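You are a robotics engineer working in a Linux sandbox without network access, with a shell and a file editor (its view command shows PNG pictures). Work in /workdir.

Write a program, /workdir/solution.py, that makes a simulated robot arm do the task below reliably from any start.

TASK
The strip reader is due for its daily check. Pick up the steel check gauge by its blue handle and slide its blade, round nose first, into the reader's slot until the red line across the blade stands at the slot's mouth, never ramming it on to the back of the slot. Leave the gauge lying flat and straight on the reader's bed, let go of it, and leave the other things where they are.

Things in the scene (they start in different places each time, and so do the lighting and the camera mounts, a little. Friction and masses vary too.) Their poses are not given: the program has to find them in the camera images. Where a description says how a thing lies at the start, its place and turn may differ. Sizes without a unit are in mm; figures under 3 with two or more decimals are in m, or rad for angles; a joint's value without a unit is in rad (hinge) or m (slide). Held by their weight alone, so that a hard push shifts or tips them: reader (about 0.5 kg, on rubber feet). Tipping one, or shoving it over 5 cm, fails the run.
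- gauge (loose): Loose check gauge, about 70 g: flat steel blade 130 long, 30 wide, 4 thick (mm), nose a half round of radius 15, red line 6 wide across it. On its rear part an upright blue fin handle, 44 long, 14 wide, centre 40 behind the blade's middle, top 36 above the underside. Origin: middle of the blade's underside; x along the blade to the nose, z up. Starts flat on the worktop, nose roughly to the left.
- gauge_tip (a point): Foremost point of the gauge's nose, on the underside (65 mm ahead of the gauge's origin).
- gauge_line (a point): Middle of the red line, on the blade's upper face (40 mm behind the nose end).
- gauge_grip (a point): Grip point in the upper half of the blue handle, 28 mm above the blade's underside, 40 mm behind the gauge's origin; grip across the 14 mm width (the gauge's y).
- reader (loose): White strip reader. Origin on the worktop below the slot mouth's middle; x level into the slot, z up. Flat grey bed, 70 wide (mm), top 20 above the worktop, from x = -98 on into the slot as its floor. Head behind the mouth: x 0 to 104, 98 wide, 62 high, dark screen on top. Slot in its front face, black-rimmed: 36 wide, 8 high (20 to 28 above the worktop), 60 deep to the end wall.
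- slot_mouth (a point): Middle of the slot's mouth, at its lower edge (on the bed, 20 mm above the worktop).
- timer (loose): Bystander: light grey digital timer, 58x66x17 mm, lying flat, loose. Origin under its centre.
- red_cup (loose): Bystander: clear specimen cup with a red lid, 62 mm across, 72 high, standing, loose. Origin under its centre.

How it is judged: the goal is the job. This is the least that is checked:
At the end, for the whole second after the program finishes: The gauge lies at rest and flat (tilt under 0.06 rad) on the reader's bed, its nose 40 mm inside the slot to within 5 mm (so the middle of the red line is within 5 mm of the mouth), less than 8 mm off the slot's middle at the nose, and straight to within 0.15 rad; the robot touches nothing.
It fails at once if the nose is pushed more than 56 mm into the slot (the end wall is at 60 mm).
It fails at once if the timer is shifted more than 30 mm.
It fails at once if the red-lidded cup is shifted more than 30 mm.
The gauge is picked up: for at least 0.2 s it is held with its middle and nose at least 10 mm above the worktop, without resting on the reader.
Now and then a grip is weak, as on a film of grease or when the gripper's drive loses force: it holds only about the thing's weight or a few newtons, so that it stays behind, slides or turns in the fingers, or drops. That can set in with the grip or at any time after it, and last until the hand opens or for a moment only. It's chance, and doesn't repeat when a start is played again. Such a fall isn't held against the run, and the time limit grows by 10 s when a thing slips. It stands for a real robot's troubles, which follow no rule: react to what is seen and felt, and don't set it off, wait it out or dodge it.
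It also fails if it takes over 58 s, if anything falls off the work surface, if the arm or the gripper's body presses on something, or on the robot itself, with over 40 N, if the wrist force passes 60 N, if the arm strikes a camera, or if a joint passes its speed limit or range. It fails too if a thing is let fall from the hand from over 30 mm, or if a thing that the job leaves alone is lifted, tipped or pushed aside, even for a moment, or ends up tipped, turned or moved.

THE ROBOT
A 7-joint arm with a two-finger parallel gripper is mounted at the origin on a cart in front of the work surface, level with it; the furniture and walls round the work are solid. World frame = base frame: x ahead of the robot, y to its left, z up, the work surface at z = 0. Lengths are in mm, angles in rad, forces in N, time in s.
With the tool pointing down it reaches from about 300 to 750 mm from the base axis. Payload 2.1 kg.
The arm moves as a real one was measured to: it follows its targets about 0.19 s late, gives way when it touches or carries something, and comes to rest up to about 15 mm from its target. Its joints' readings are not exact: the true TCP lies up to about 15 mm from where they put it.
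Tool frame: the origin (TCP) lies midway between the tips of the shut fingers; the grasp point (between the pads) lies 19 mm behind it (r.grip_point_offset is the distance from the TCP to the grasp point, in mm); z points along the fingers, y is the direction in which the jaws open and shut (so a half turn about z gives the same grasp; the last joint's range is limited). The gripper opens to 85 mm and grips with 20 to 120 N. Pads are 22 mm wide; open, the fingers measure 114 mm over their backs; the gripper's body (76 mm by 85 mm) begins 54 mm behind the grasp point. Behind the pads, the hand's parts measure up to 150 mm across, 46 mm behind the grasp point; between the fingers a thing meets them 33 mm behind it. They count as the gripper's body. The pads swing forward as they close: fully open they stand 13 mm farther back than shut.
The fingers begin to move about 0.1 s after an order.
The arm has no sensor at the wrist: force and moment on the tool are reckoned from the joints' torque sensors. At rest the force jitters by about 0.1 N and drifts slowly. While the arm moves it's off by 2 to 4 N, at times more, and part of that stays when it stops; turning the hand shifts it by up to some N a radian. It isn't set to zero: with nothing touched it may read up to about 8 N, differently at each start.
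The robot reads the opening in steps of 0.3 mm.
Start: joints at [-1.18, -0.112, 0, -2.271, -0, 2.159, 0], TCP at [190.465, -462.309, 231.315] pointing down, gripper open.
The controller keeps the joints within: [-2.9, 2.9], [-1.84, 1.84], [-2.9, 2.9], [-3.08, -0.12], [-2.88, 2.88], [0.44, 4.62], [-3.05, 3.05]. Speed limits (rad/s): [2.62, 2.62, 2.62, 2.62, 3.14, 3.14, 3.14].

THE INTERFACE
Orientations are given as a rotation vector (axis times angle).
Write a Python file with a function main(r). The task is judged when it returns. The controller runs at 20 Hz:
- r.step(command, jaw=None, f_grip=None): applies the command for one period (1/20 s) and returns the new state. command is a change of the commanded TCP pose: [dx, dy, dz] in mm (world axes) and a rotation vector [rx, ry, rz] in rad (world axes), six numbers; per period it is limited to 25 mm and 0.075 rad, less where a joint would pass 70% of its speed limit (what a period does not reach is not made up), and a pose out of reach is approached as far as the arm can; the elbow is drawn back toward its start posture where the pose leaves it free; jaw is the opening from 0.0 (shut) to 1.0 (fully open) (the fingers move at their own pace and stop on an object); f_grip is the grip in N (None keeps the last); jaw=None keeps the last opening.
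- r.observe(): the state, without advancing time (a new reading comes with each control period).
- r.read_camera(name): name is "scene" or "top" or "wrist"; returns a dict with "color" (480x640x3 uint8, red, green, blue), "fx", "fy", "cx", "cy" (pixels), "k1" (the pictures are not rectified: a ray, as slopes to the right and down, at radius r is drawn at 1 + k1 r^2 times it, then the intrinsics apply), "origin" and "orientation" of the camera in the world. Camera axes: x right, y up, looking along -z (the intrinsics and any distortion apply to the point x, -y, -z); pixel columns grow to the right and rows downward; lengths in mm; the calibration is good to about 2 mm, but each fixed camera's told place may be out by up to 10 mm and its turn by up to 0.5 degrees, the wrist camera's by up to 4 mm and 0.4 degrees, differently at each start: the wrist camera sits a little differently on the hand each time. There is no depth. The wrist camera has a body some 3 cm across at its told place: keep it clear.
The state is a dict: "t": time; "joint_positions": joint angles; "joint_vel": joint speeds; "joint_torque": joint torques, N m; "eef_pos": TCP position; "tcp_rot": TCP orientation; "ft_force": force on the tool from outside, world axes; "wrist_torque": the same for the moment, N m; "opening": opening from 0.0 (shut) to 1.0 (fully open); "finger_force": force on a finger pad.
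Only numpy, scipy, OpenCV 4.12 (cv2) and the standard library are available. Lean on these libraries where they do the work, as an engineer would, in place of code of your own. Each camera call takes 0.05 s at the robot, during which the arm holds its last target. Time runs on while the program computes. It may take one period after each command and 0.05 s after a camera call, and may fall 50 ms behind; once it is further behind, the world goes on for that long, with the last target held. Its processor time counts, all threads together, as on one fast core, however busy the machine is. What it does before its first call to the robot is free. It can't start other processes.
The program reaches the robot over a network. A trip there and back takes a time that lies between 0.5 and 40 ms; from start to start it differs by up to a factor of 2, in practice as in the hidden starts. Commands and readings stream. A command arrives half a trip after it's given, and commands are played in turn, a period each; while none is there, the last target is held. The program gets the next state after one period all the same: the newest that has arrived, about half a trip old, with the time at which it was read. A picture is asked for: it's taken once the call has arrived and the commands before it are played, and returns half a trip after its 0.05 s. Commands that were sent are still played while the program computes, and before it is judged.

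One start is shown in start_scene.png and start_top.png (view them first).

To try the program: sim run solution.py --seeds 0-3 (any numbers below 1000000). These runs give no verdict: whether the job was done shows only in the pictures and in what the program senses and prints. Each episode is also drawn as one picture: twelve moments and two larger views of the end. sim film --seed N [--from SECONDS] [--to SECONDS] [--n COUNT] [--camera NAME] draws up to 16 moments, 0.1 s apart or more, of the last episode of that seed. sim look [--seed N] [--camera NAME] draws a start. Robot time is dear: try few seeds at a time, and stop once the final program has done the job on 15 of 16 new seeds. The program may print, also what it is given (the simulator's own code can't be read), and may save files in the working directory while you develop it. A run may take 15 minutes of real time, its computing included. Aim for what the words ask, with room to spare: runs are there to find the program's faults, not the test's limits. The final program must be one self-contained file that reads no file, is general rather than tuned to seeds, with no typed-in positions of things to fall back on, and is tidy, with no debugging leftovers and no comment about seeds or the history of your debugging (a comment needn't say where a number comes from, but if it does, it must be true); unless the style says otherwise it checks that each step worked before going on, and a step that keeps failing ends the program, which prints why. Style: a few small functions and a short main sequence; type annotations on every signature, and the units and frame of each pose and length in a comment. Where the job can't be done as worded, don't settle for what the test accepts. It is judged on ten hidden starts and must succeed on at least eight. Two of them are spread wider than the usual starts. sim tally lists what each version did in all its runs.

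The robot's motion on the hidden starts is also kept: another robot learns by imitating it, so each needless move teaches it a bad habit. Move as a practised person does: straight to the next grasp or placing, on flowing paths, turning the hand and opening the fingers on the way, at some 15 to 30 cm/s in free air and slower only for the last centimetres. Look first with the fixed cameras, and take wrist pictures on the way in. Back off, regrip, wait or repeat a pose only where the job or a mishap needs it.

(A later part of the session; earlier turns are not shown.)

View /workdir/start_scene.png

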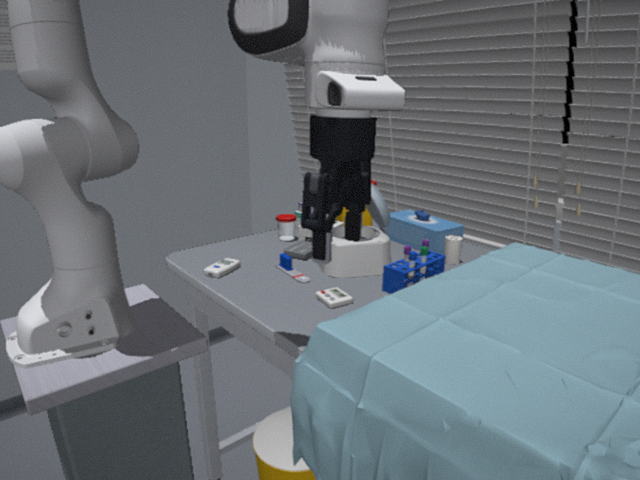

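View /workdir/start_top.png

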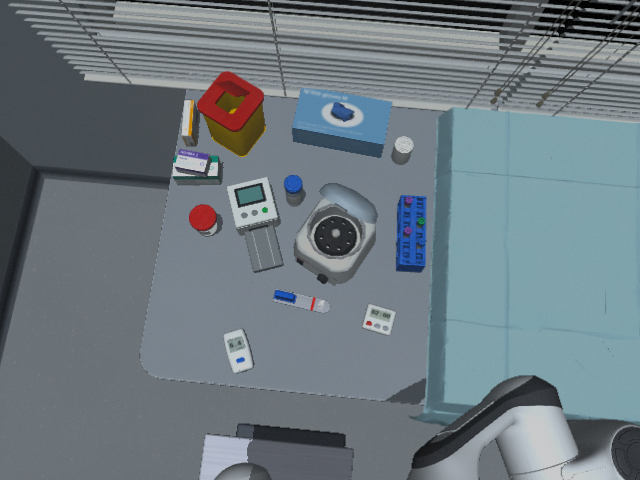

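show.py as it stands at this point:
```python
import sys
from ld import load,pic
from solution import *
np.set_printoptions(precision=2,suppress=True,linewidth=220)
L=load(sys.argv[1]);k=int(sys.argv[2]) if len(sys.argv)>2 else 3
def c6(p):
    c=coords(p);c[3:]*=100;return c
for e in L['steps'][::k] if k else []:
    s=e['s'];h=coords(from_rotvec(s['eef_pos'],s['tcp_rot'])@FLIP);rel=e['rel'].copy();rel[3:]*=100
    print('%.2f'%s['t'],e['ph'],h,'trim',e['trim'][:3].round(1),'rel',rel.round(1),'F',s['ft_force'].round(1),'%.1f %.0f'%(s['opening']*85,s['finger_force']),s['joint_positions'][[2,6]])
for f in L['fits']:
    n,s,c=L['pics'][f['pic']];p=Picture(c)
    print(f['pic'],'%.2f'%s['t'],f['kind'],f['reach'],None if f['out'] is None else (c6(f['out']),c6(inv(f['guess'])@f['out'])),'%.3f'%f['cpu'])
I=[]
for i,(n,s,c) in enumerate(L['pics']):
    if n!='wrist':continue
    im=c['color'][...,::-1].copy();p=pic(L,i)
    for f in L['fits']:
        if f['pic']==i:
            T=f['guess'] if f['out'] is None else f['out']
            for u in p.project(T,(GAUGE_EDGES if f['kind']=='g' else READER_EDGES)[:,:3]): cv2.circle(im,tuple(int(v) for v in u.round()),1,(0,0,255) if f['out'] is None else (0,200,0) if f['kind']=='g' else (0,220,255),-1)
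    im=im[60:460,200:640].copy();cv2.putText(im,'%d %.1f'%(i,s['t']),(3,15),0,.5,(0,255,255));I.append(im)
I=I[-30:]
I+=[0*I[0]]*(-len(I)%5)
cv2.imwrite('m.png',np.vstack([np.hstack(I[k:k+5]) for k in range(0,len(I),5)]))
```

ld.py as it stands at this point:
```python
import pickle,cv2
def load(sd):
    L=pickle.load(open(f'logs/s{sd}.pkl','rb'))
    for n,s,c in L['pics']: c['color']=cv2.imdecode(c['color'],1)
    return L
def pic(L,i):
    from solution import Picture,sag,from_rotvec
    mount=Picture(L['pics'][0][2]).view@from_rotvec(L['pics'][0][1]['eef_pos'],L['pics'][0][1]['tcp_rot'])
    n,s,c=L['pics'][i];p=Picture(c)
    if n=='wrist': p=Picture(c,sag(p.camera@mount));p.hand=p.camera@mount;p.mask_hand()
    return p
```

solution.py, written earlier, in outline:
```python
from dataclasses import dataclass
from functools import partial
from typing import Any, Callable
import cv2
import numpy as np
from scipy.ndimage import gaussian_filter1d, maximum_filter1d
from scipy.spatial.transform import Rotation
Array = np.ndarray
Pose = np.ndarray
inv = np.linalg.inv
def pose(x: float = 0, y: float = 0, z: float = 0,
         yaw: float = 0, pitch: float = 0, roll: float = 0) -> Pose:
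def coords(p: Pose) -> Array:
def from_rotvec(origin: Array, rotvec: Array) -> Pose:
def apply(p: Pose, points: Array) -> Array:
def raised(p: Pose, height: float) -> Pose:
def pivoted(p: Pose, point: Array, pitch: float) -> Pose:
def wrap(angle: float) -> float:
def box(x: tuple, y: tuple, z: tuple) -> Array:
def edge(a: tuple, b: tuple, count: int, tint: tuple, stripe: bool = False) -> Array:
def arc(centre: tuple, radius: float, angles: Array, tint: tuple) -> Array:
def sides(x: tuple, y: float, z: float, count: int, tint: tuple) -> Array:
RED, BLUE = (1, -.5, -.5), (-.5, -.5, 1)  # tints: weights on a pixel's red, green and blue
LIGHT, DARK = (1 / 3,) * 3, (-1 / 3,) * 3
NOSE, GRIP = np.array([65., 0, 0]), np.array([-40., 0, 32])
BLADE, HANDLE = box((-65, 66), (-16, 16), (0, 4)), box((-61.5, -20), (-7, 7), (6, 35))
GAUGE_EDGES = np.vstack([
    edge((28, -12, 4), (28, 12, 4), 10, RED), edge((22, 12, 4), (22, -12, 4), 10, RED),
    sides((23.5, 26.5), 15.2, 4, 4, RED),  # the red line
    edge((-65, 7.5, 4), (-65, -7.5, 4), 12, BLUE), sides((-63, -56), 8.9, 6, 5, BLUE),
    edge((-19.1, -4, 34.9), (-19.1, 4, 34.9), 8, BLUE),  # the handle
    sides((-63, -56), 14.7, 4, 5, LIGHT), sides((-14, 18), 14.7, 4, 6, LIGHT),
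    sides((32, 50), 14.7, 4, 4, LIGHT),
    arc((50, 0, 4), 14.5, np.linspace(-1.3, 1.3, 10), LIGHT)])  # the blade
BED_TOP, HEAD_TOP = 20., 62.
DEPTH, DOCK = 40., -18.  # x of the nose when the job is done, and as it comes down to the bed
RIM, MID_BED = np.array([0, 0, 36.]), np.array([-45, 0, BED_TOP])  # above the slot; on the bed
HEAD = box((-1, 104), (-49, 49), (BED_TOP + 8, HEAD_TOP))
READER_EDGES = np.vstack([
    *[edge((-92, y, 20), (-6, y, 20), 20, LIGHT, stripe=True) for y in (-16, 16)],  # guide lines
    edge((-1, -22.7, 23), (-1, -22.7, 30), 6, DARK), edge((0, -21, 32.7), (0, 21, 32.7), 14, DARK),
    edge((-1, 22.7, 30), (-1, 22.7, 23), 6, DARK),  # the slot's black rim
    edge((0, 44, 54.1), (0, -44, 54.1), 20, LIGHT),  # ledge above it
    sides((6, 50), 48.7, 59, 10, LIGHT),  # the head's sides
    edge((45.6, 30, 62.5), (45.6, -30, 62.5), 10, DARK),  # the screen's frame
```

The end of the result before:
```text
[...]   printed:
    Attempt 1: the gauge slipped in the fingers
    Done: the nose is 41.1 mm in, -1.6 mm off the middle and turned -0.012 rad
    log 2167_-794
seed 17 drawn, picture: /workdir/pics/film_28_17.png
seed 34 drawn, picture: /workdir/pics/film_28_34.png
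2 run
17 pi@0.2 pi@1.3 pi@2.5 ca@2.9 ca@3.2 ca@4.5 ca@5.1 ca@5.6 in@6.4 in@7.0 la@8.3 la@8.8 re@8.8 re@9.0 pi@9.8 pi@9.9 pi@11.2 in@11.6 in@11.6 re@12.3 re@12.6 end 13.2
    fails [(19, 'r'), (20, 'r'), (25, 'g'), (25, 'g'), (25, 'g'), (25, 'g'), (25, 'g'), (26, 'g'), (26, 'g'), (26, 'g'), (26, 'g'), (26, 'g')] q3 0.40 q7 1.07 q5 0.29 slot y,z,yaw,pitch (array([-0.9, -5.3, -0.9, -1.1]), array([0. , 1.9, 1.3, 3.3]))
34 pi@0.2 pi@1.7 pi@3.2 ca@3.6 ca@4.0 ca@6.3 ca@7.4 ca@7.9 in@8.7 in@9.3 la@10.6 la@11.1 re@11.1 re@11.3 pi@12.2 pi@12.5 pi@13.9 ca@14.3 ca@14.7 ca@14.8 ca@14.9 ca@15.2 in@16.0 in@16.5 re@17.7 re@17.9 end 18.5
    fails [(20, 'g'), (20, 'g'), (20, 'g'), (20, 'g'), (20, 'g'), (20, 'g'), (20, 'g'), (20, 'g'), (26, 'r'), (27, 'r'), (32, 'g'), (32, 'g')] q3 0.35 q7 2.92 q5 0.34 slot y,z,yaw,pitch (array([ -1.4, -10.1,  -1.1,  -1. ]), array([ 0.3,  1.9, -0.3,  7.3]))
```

```bash
cd /workdir && for s in 17 34; do python3 show.py $s 2 | grep "^[0-9.]* (" | awk -v s=$s '(s==17 && $1>6.8 && $1<9.2)||(s==34 && (($1>4.2&&$1<5.6)||($1>9.2 && $1<11.4)||($1>13.9&&$1<16.6)))' | cut -c1-200; done; python3 - <<'P'
from ld import *
from solution import *
np.set_printoptions(precision=2,suppress=True,linewidth=200)
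for sd in (17,34):
    L=load(sd);g=pose(*GRIP)@FLIP@pose(z=19);last=None
    for e in L['steps']:
        if e['held'] is not None and (last is None or not np.allclose(e['held'],last)):
            print(sd,round(e['s']['t'],2),coords(pose(*-GRIP)@g@e['held']@pose(*GRIP))*[1,1,1,100,100,100]);last=e['held']
P
python3 show.py 34 0 >/dev/null
```

View /workdir/m.png

```text
6.85 ('insert', 636) [476.53 109.77  48.86   0.13  -0.02  -0.01] trim [ 3.4  1.9 -0.3] rel [-10.7  -1.4   2.9  -0.2   0.7  -0. ] F [-0.8 -1.7 -1.6] 12.5 62 [0.27 0.2 ]
7.02 ('insert', 637) [478.54 109.85  46.47   0.13  -0.02  -0.01] trim [ 3.8  2.2 -0.8] rel [-8.3 -1.6  0.2 -0.3  0.9 -0.1] F [-0.2 -1.9 -2.9] 12.5 62 [0.26 0.2 ]
7.12 ('insert', 637) [480.16 110.22  46.35   0.13  -0.02  -0.01] trim [ 4.3  2.6 -1. ] rel [-7.3 -1.5 -0.9 -0.3  0.9 -0.1] F [-0.2 -2.3 -2.2] 12.5 62 [0.25 0.2 ]
7.28 ('insert', 637) [486.28 111.54  47.42   0.13  -0.02  -0.01] trim [ 4.6  2.9 -1.3] rel [-4.6 -1.2  0.  -0.2  0.6 -0.2] F [-0.6 -1.8 -3. ] 12.5 62 [0.24 0.2 ]
7.38 ('insert', 637) [490.8  112.53  47.35   0.13  -0.03  -0.01] trim [ 4.2  3.  -1.8] rel [ 2.5 -0.6  1.3 -0.2 -0.  -0.2] F [-0.5 -1.7 -2.7] 12.5 62 [0.23 0.2 ]
7.47 ('insert', 637) [496.25 113.41  46.88   0.13  -0.03  -0.  ] trim [ 3.8  2.9 -2.2] rel [ 7.5 -0.4  1.2 -0.3 -0.4 -0.1] F [-0.1 -2.4 -2.4] 12.5 62 [0.22 0.2 ]
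7.64 ('insert', 637) [506.4  114.91  46.17   0.12  -0.04  -0.  ] trim [ 3.3  2.8 -2.4] rel [17.9 -0.4  0.8 -0.6 -1.   0.1] F [-0.2 -2.  -0.5] 14.3 0 [0.21 0.2 ]
7.74 ('insert', 637) [511.09 115.5   46.22   0.12  -0.03  -0.  ] trim [ 2.6  2.7 -2.5] rel [23.2 -0.4  0.6 -0.7 -1.1  0.1] F [-0.8 -2.6 -0.3] 14.3 0 [0.2 0.2]
7.91 ('insert', 637) [519.67 116.46  47.04   0.12  -0.03  -0.01] trim [ 2.1  2.6 -2.6] rel [18.8 -0.3 -5.3 -0.7  3.2 -0.1] F [-0.9 -1.4  0.5] 14.3 0 [0.19 0.2 ]
8.01 ('insert', 637) [524.04 117.17  46.96   0.12  -0.03  -0.01] trim [ 1.5  2.5 -2.9] rel [27.3 -0.4 -5.  -0.8  3.3 -0.2] F [-1.2 -1.8  0.4] 14.3 0 [0.19 0.2 ]
8.11 ('insert', 637) [526.95 117.22  46.77   0.12  -0.04  -0.01] trim [ 1.   2.4 -3.1] rel [31.2 -0.4 -5.  -0.8  3.  -0.2] F [-1.2 -1.8  0.6] 14.3 0 [0.18 0.2 ]
8.33 ('lay_down', 691) [530.15 117.04  47.25   0.13  -0.04  -0.01] trim [ 0.9  2.4 -3.1] rel [ 29.2  -0.9 -20.5  -0.6  23.3  -0.5] F [-0.2 -2.1  0.5] 14.3 0 [0.17 0.19]
8.43 ('lay_down', 691) [533.22 118.23  47.42   0.13  -0.06  -0.01] trim [ 0.9  2.5 -3. ] rel [ 30.5  -0.7 -19.9  -0.5  22.8  -0.5] F [-0.2 -1.7  0.9] 14.3 0 [0.17 0.19]
8.53 ('lay_down', 691) [534.77 119.65  45.67   0.13  -0.1    0.  ] trim [-0.2  2.1 -2.5] rel [ 35.8   0.9 -17.1  -0.3  19.2   0.2] F [ 0.7 -1.4  0.8] 14.3 0 [0.16 0.19]
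8.63 ('lay_down', 691) [527.79 118.24  42.54   0.14  -0.14   0.  ] trim [-2.4  1.4 -1.2] rel [ 34.6   2.  -15.6   0.3  14.7   0.7] F [ 0.6 -1.2 -0.2] 14.3 0 [0.14 0.2 ]
8.73 ('lay_down', 691) [515.89 115.37  41.35   0.14  -0.18  -0.  ] trim [-4.6  0.9  1. ] rel [ 25.1   1.5 -14.3   1.   10.8   0.4] F [ 0.9 -0.2 -2.4] 14.3 0 [0.11 0.22]
8.83 ('release', 647) [503.77 113.54  43.46   0.14  -0.21  -0.01] trim [-6.   0.7  3.5] rel [ 13.2   0.5 -10.5   1.    7.5  -0. ] F [ 1.6 -1.2 -2. ] 14.3 0 [0.09 0.25]
8.93 ('release', 647) [494.05 112.46  46.73   0.14  -0.23  -0.01] trim [-6.7  0.7  5.3] rel [ 13.2   0.5 -10.5   1.    7.5  -0. ] F [ 0.4 -1.5 -2.3] 18.9 0 [0.07 0.28]
9.03 ('release', 649) [487.49 111.77  47.93   0.14  -0.23  -0.01] trim [-6.7  0.8  6.2] rel [ 13.2   0.5 -10.5   1.    7.5  -0. ] F [ 0.4 -1.8 -2.5] 33.8 0 [0.06 0.29]
9.13 ('release', 649) [488.86 112.04  49.28   0.14  -0.24  -0.01] trim [-6.   0.9  6.3] rel [ 13.2   0.5 -10.5   1.    7.5  -0. ] F [ 0.7 -1.2 -2. ] 48.4 0 [0.06 0.29]
4.22 ('carry', 607) [ 496.82 -238.3    97.06    3.08   -0.02    0.02] trim [0.3 0.8 0.9] rel [-268.4 -404.1   25.4  275.2   -0.5    1.3] F [-2.1  1.4  1.8] 12.5 61 [0.17 2.84]
4.32 ('carry', 607) [ 498.52 -227.68  114.04    3.13   -0.04    0.02] trim [-0.2  1.4  0.4] rel [-269.4 -401.2   67.8  282.5   -4.5    1.3] F [-3.1  0.2  1.8] 12.5 61 [0.18 2.81]
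4.42 ('carry', 607) [ 497.89 -209.93  119.89   -3.07   -0.07    0.01] trim [-0.9  1.3 -0.4] rel [-267.3 -394.9   81.7  289.7   -6.8    0.6] F [-2.3  0.5  1.5] 12.5 61 [0.19 2.75]
4.58 ('carry', 607) [ 496.05 -182.65  120.59   -2.89   -0.13   -0.  ] trim [-1.  -0.4 -0.5] rel [-266.1 -385.3   91.4  308.3  -13.5   -1.2] F [-1.8  1.6  1.2] 12.5 61 [0.2  2.66]
4.68 ('carry', 607) [ 498.07 -171.73  120.69   -2.79   -0.15   -0.  ] trim [-0.9 -2.6 -0.2] rel [-262.1 -382.8   93.8 -311.2  -15.6   -1.4] F [-2.7 -0.8  0.8] 13.7 6 [0.21 2.61]
4.85 ('carry', 607) [ 502.96 -153.36  120.22   -2.58   -0.17   -0.  ] trim [-1.4 -3.9 -0.2] rel [-255.8 -386.3   95.4 -299.6  -16.8   -1.3] F [-2.6  0.8  0.5] 14.0 3 [0.23 2.48]
4.95 ('carry', 607) [ 503.75 -141.36  118.37   -2.49   -0.18   -0.01] trim [-2.8 -4.8  0. ] rel [-242.4 -389.1   96.1 -280.2  -18.8   -1.8] F [-2.1  1.2  2.1] 14.0 3 [0.24 2.43]
5.05 ('carry', 607) [ 501.82 -128.7   116.81   -2.37   -0.2    -0.02] trim [-4.1 -5.4  0.8] rel [-235.9 -387.6   95.5 -269.7  -20.    -2.8] F [-2.8 -0.3  2.3] 14.0 3 [0.25 2.35]
5.22 ('carry', 607) [ 500.77 -109.65  119.99   -2.17   -0.2    -0.02] trim [-4.9 -6.   1.8] rel [-220.7 -387.2   97.3 -248.3  -20.9   -3.8] F [-3.4 -0.4  1.8] 12.5 62 [0.26 2.23]
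5.32 ('carry', 607) [501.44 -98.13 122.25  -2.07  -0.2   -0.01] trim [-5.4 -6.   2. ] rel [-212.3 -385.3  100.6 -239.1  -20.7   -3.4] F [-2.5 -0.5  1.4] 12.5 62 [0.27 2.15]
5.48 ('carry', 607) [501.37 -72.74 120.11  -1.85  -0.19  -0.01] trim [-6.1 -5.6  1.9] rel [-198.7 -382.1  100.6 -227.2  -20.    -2.9] F [-1.  -0.2  1.3] 12.5 62 [0.29 2.01]
5.58 ('carry', 607) [498.85 -59.89 118.79  -1.76  -0.2   -0.01] trim [-6.4 -6.4  2.5] rel [-176.9 -370.1   97.2 -207.3  -19.5   -2.8] F [-2.8 -0.2  1.7] 12.5 62 [0.29 1.95]
9.32 ('insert', 637) [443.96 203.83  44.58   0.27  -0.02   0.  ] trim [ 2.4  1.7 -1.8] rel [-8.3 -0.8  0.3 -0.3  0.9  0.2] F [-2.6  1.7  2.1] 12.5 62 [0.23 0.23]
9.42 ('insert', 637) [445.12 204.32  43.99   0.27  -0.02   0.  ] trim [ 2.9  2.  -2.1] rel [-7.4 -0.8 -0.8 -0.3  1.   0.2] F [-2.9  1.1  1.9] 12.5 62 [0.22 0.23]
9.58 ('insert', 637) [451.61 206.78  45.21   0.27  -0.03   0.  ] trim [ 3.2  2.2 -2.3] rel [-5.1 -0.5 -0.6 -0.2  0.8  0.2] F [-2.2  0.8  2.2] 12.5 62 [0.21 0.23]
9.68 ('insert', 637) [456.28 208.47  45.7    0.27  -0.03   0.  ] trim [ 2.9  2.  -2.8] rel [ 3.   0.1  1.4 -0.3 -0.   0.2] F [-1.7  0.4  2.9] 12.5 62 [0.2  0.23]
9.78 ('insert', 637) [461.31 210.03  45.5    0.27  -0.04   0.01] trim [ 2.4  1.7 -3.3] rel [ 8.1  0.3  1.9 -0.4 -0.4  0.3] F [-1.9  0.   1.8] 12.5 62 [0.2  0.23]
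9.95 ('insert', 637) [470.53 212.82  44.91   0.27  -0.04   0.01] trim [ 1.9  1.4 -3.6] rel [17.9  0.2  1.6 -0.7 -1.   0.4] F [-2.1  1.1  2.1] 14.3 0 [0.18 0.23]
10.05 ('insert', 637) [474.88 213.98  44.77   0.26  -0.04   0.01] trim [ 1.4  1.1 -3.7] rel [22.8  0.2  1.1 -0.9 -1.   0.4] F [-1.6  1.1  1.5] 14.3 0 [0.18 0.23]
10.22 ('insert', 637) [483.39 216.27  45.32   0.26  -0.04   0.  ] trim [ 1.1  0.8 -3.8] rel [ 17.9  -0.2 -10.1  -0.9   7.2   0.3] F [-1.6  1.   1.7] 14.3 0 [0.17 0.23]
10.32 ('insert', 637) [487.54 217.5   45.22   0.26  -0.04   0.  ] trim [ 0.6  0.4 -4. ] rel [ 26.5  -0.3 -10.1  -1.    7.3   0.1] F [-1.3  0.2  1.9] 14.3 0 [0.16 0.23]
10.42 ('insert', 637) [489.92 217.56  45.38   0.26  -0.04   0.  ] trim [ 0.3  0.1 -4.1] rel [29.9 -0.6 -9.9 -1.   7.   0.1] F [-2.3  0.3  1.5] 14.3 0 [0.16 0.23]
10.64 ('lay_down', 691) [495.5  219.4   47.23   0.27  -0.06  -0.  ] trim [ 0.1 -0.  -4.2] rel [ 31.    0.1 -20.6  -0.6  21.6  -0.3] F [-1.5  1.   1.9] 14.3 0 [0.14 0.23]
10.74 ('lay_down', 691) [499.47 220.95  47.07   0.28  -0.1    0.  ] trim [-0.4 -0.3 -4.2] rel [ 34.5   0.8 -18.8  -0.3  20.1  -0.2] F [-0.8  0.6  2.5] 14.3 0 [0.13 0.23]
10.84 ('lay_down', 691) [498.89 219.57  44.3    0.28  -0.15   0.  ] trim [-2.  -1.  -3.7] rel [ 38.7   1.5 -16.3   0.7  15.6   0. ] F [0.  1.6 2.5] 14.3 0 [0.11 0.25]
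10.94 ('lay_down', 691) [489.74 215.55  41.26   0.28  -0.18  -0.  ] trim [-4.3 -1.6 -2. ] rel [ 34.3   0.1 -15.2   0.9  10.9  -0.3] F [0.4 1.8 2.1] 14.3 0 [0.08 0.28]
11.04 ('lay_down', 691) [476.67 212.37  41.39   0.28  -0.21  -0.  ] trim [-6.  -1.9  0.5] rel [ 22.4  -0.6 -13.7   0.8   7.9  -0.5] F [-1.1  1.5  1.6] 14.3 0 [0.06 0.32]
11.14 ('release', 647) [465.82 210.27  45.12   0.28  -0.23  -0.  ] trim [-6.7 -2.   3.1] rel [10.4  0.4 -9.1  0.9  5.6 -0.6] F [-1.   1.1  2.4] 14.3 0 [0.03 0.36]
11.24 ('release', 647) [458.08 207.72  48.99   0.28  -0.25  -0.01] trim [-7.  -2.1  4.6] rel [10.4  0.4 -9.1  0.9  5.6 -0.6] F [-2.3  1.   2.1] 18.9 0 [0.01 0.39]
11.34 ('release', 649) [452.78 206.02  49.79   0.28  -0.25  -0.01] trim [-7.  -2.   5.1] rel [10.4  0.4 -9.1  0.9  5.6 -0.6] F [-2.5  1.4  1.6] 33.8 0 [-0.   0.4]
13.92 ('pick', 576) [401.36 179.29  28.75   0.93  -0.2   -0.1 ] trim [-1.2  1.  -1.8] rel [-74.4  51.7   5.5  64.7 -17.2 -10.2] F [-0.4  1.1  2.2] 34.1 0 [ 0.   -0.64]
14.02 ('pick', 576) [402.03 179.22  28.5    0.93  -0.2   -0.1 ] trim [-0.6  1.4 -2.1] rel [-74.4  51.7   5.5  64.7 -17.2 -10.2] F [-0.7  1.   1.6] 29.2 0 [-0.02 -0.62]
14.12 ('pick', 576) [402.84 179.94  28.65   0.93  -0.2   -0.11] trim [-0.1  1.8 -2.4] rel [-74.4  51.7   5.5  64.7 -17.2 -10.2] F [-1.2  0.4  2.3] 14.6 2 [-0.06 -0.6 ]
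14.28 ('carry', 606) [403.37 181.75  29.05   0.93  -0.2   -0.11] trim [ 0.2  2.  -2.6] rel [-73.3  51.7   5.5  65.3 -17.2  -9.4] F [-0.8 -0.3  2.3] 12.5 60 [-0.08 -0.58]
14.38 ('carry', 606) [403.53 181.74  29.07   0.93  -0.2   -0.11] trim [ 0.3  1.9 -2.9] rel [-72.8  52.7   5.6  65.3 -17.2  -9.7] F [-0.9  0.2  2.2] 12.5 60 [-0.09 -0.57]
14.48 ('carry', 606) [405.22 180.85  30.65   0.93  -0.2   -0.12] trim [ 0.3  1.8 -2.7] rel [-72.5  52.2   6.   65.4 -17.2  -9.9] F [-0.7  0.6  0.5] 12.5 60 [-0.11 -0.56]
14.65 ('carry', 607) [408.25 180.73  45.31   0.93  -0.2   -0.12] trim [-0.5  1.8 -1.7] rel [-69.3  50.5  15.5  65.7 -17.1 -10.6] F [-0.2 -0.2 -0.7] 12.5 60 [-0.16 -0.5 ]
14.75 ('carry', 607) [408.28 181.41  61.48   0.93  -0.2   -0.11] trim [-1.9  1.6 -0. ] rel [-67.6  51.1  28.7  65.5 -17.  -10.3] F [-1.   1.2 -0.2] 12.5 60 [-0.17 -0.48]
14.85 ('carry', 609) [411.17 178.67  83.58   0.9   -0.2   -0.1 ] trim [-3.3  1.2  1.9] rel [-65.6  49.6  48.   64.2 -16.7  -9.1] F [-2.2  1.6  1. ] 12.5 60 [-0.19 -0.48]
15.02 ('carry', 611) [426.59 167.73 117.15   0.79  -0.22  -0.06] trim [-4.8  1.   3.1] rel [-58.5  39.7  71.6  60.  -17.5  -7.3] F [0.7 1.1 2.2] 12.5 60 [-0.23 -0.45]
15.12 ('carry', 611) [434.44 164.02 126.24   0.72  -0.22  -0.04] trim [-6.6  1.8  1.9] rel [-38.5  15.3 101.2  48.2 -19.6  -3.8] F [-0.3 -0.9  1.8] 12.5 60 [-0.23 -0.4 ]
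15.22 ('carry', 612) [435.31 167.78 128.49   0.61  -0.19  -0.01] trim [-6.9  2.5  0.6] rel [-30.6   5.1 104.1  39.2 -18.   -1.4] F [-0.3 -1.6  1.4] 12.5 60 [-0.21 -0.29]
15.38 ('carry', 612) [435.62 188.12 129.72   0.44  -0.12   0.02] trim [-4.5  2.  -0.8] rel [-21.5   2.6  97.2  20.6 -10.    1.9] F [-0.1  1.4  2.9] 12.5 60 [-0.16 -0.06]
15.48 ('carry', 612) [437.33 197.4  124.74   0.38  -0.1    0.02] trim [-1.6  0.  -2.6] rel [-15.2   6.1  92.6  13.7  -7.1   1.8] F [-1.4  1.6  3.7] 12.5 60 [-0.14  0.03]
15.65 ('carry', 612) [431.52 197.69  97.93   0.32  -0.04   0.01] trim [ 0.2 -1.5 -4.1] rel [-13.7   6.   80.4   8.7  -5.1   1.2] F [-1.7  1.1  1. ] 12.5 60 [-0.13  0.1 ]
15.75 ('carry', 612) [429.39 195.68  81.7    0.3   -0.02  -0.  ] trim [ 1.7 -0.6 -3.2] rel [-22.4  -0.6  45.6   3.9   0.6  -0.2] F [-1.6  1.1  2.7] 12.5 60 [-0.13  0.12]
15.85 ('carry', 612) [431.94 197.69  68.55   0.29  -0.02  -0.01] trim [ 2.7  1.  -2.3] rel [-22.1  -2.5  30.1   2.4   1.4  -0.8] F [-1.4  0.4  3. ] 12.5 60 [-0.12  0.13]
16.02 ('insert', 636) [431.53 200.69  53.05   0.28  -0.01  -0.01] trim [ 3.1  1.9 -1.8] rel [-20.4  -0.4  11.7   1.3   1.5  -1. ] F [-2.4  0.5  2. ] 12.5 60 [-0.11  0.14]
16.12 ('insert', 636) [432.37 201.02  49.07   0.28  -0.01  -0.01] trim [ 3.6  2.3 -1.7] rel [-21.    0.    5.2   1.1   2.1  -1.1] F [-2.4 -0.3  1.7] 12.5 60 [-0.11  0.14]
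16.28 ('insert', 636) [438.96 201.71  46.96   0.27  -0.02  -0.  ] trim [ 4.1  2.6 -1.8] rel [-18.5  -0.9   3.2   0.7   1.6  -0.9] F [-2.7 -0.5  1.2] 12.5 60 [-0.1   0.14]
16.38 ('insert', 636) [442.48 202.61  46.21   0.27  -0.02  -0.  ] trim [ 3.8  3.  -2.1] rel [-11.6  -2.6   2.   -0.1   1.   -0.7] F [-2.4 -0.4  1.4] 12.5 60 [-0.1   0.14]
16.48 ('insert', 637) [444.47 203.98  45.18   0.27  -0.02  -0.  ] trim [ 3.4  3.4 -2.4] rel [-8.6 -2.4  1.1 -0.3  0.9 -0.7] F [-2.8 -0.5  1.5] 12.5 60 [-0.1   0.14]
17 2.86 [ 0.8  -1.08 -2.05 -0.02  0.45 -0.  ]
17 7.91 [-6.93 -0.82 -3.63 -0.    4.31 -0.  ]
17 8.28 [-3.62 -0.77  0.88  0.01 25.    0.01]
17 11.57 [ 0.05 -1.07 -2.28 -0.17 -0.47 -0.  ]
34 3.58 [ 1.06 -1.96 -2.27 -0.14  0.11  0.  ]
34 6.85 [ 0.47 -2.03 -1.58 -0.04  0.44  0.01]
34 10.22 [-6.31 -2.3  -4.32  0.03  8.17  0.01]
34 10.59 [-4.22 -1.85 -2.05 -0.11 25.   -0.03]
34 14.28 [ 1.32 -1.53 -2.23  0.37 -0.16  0.  ]
```

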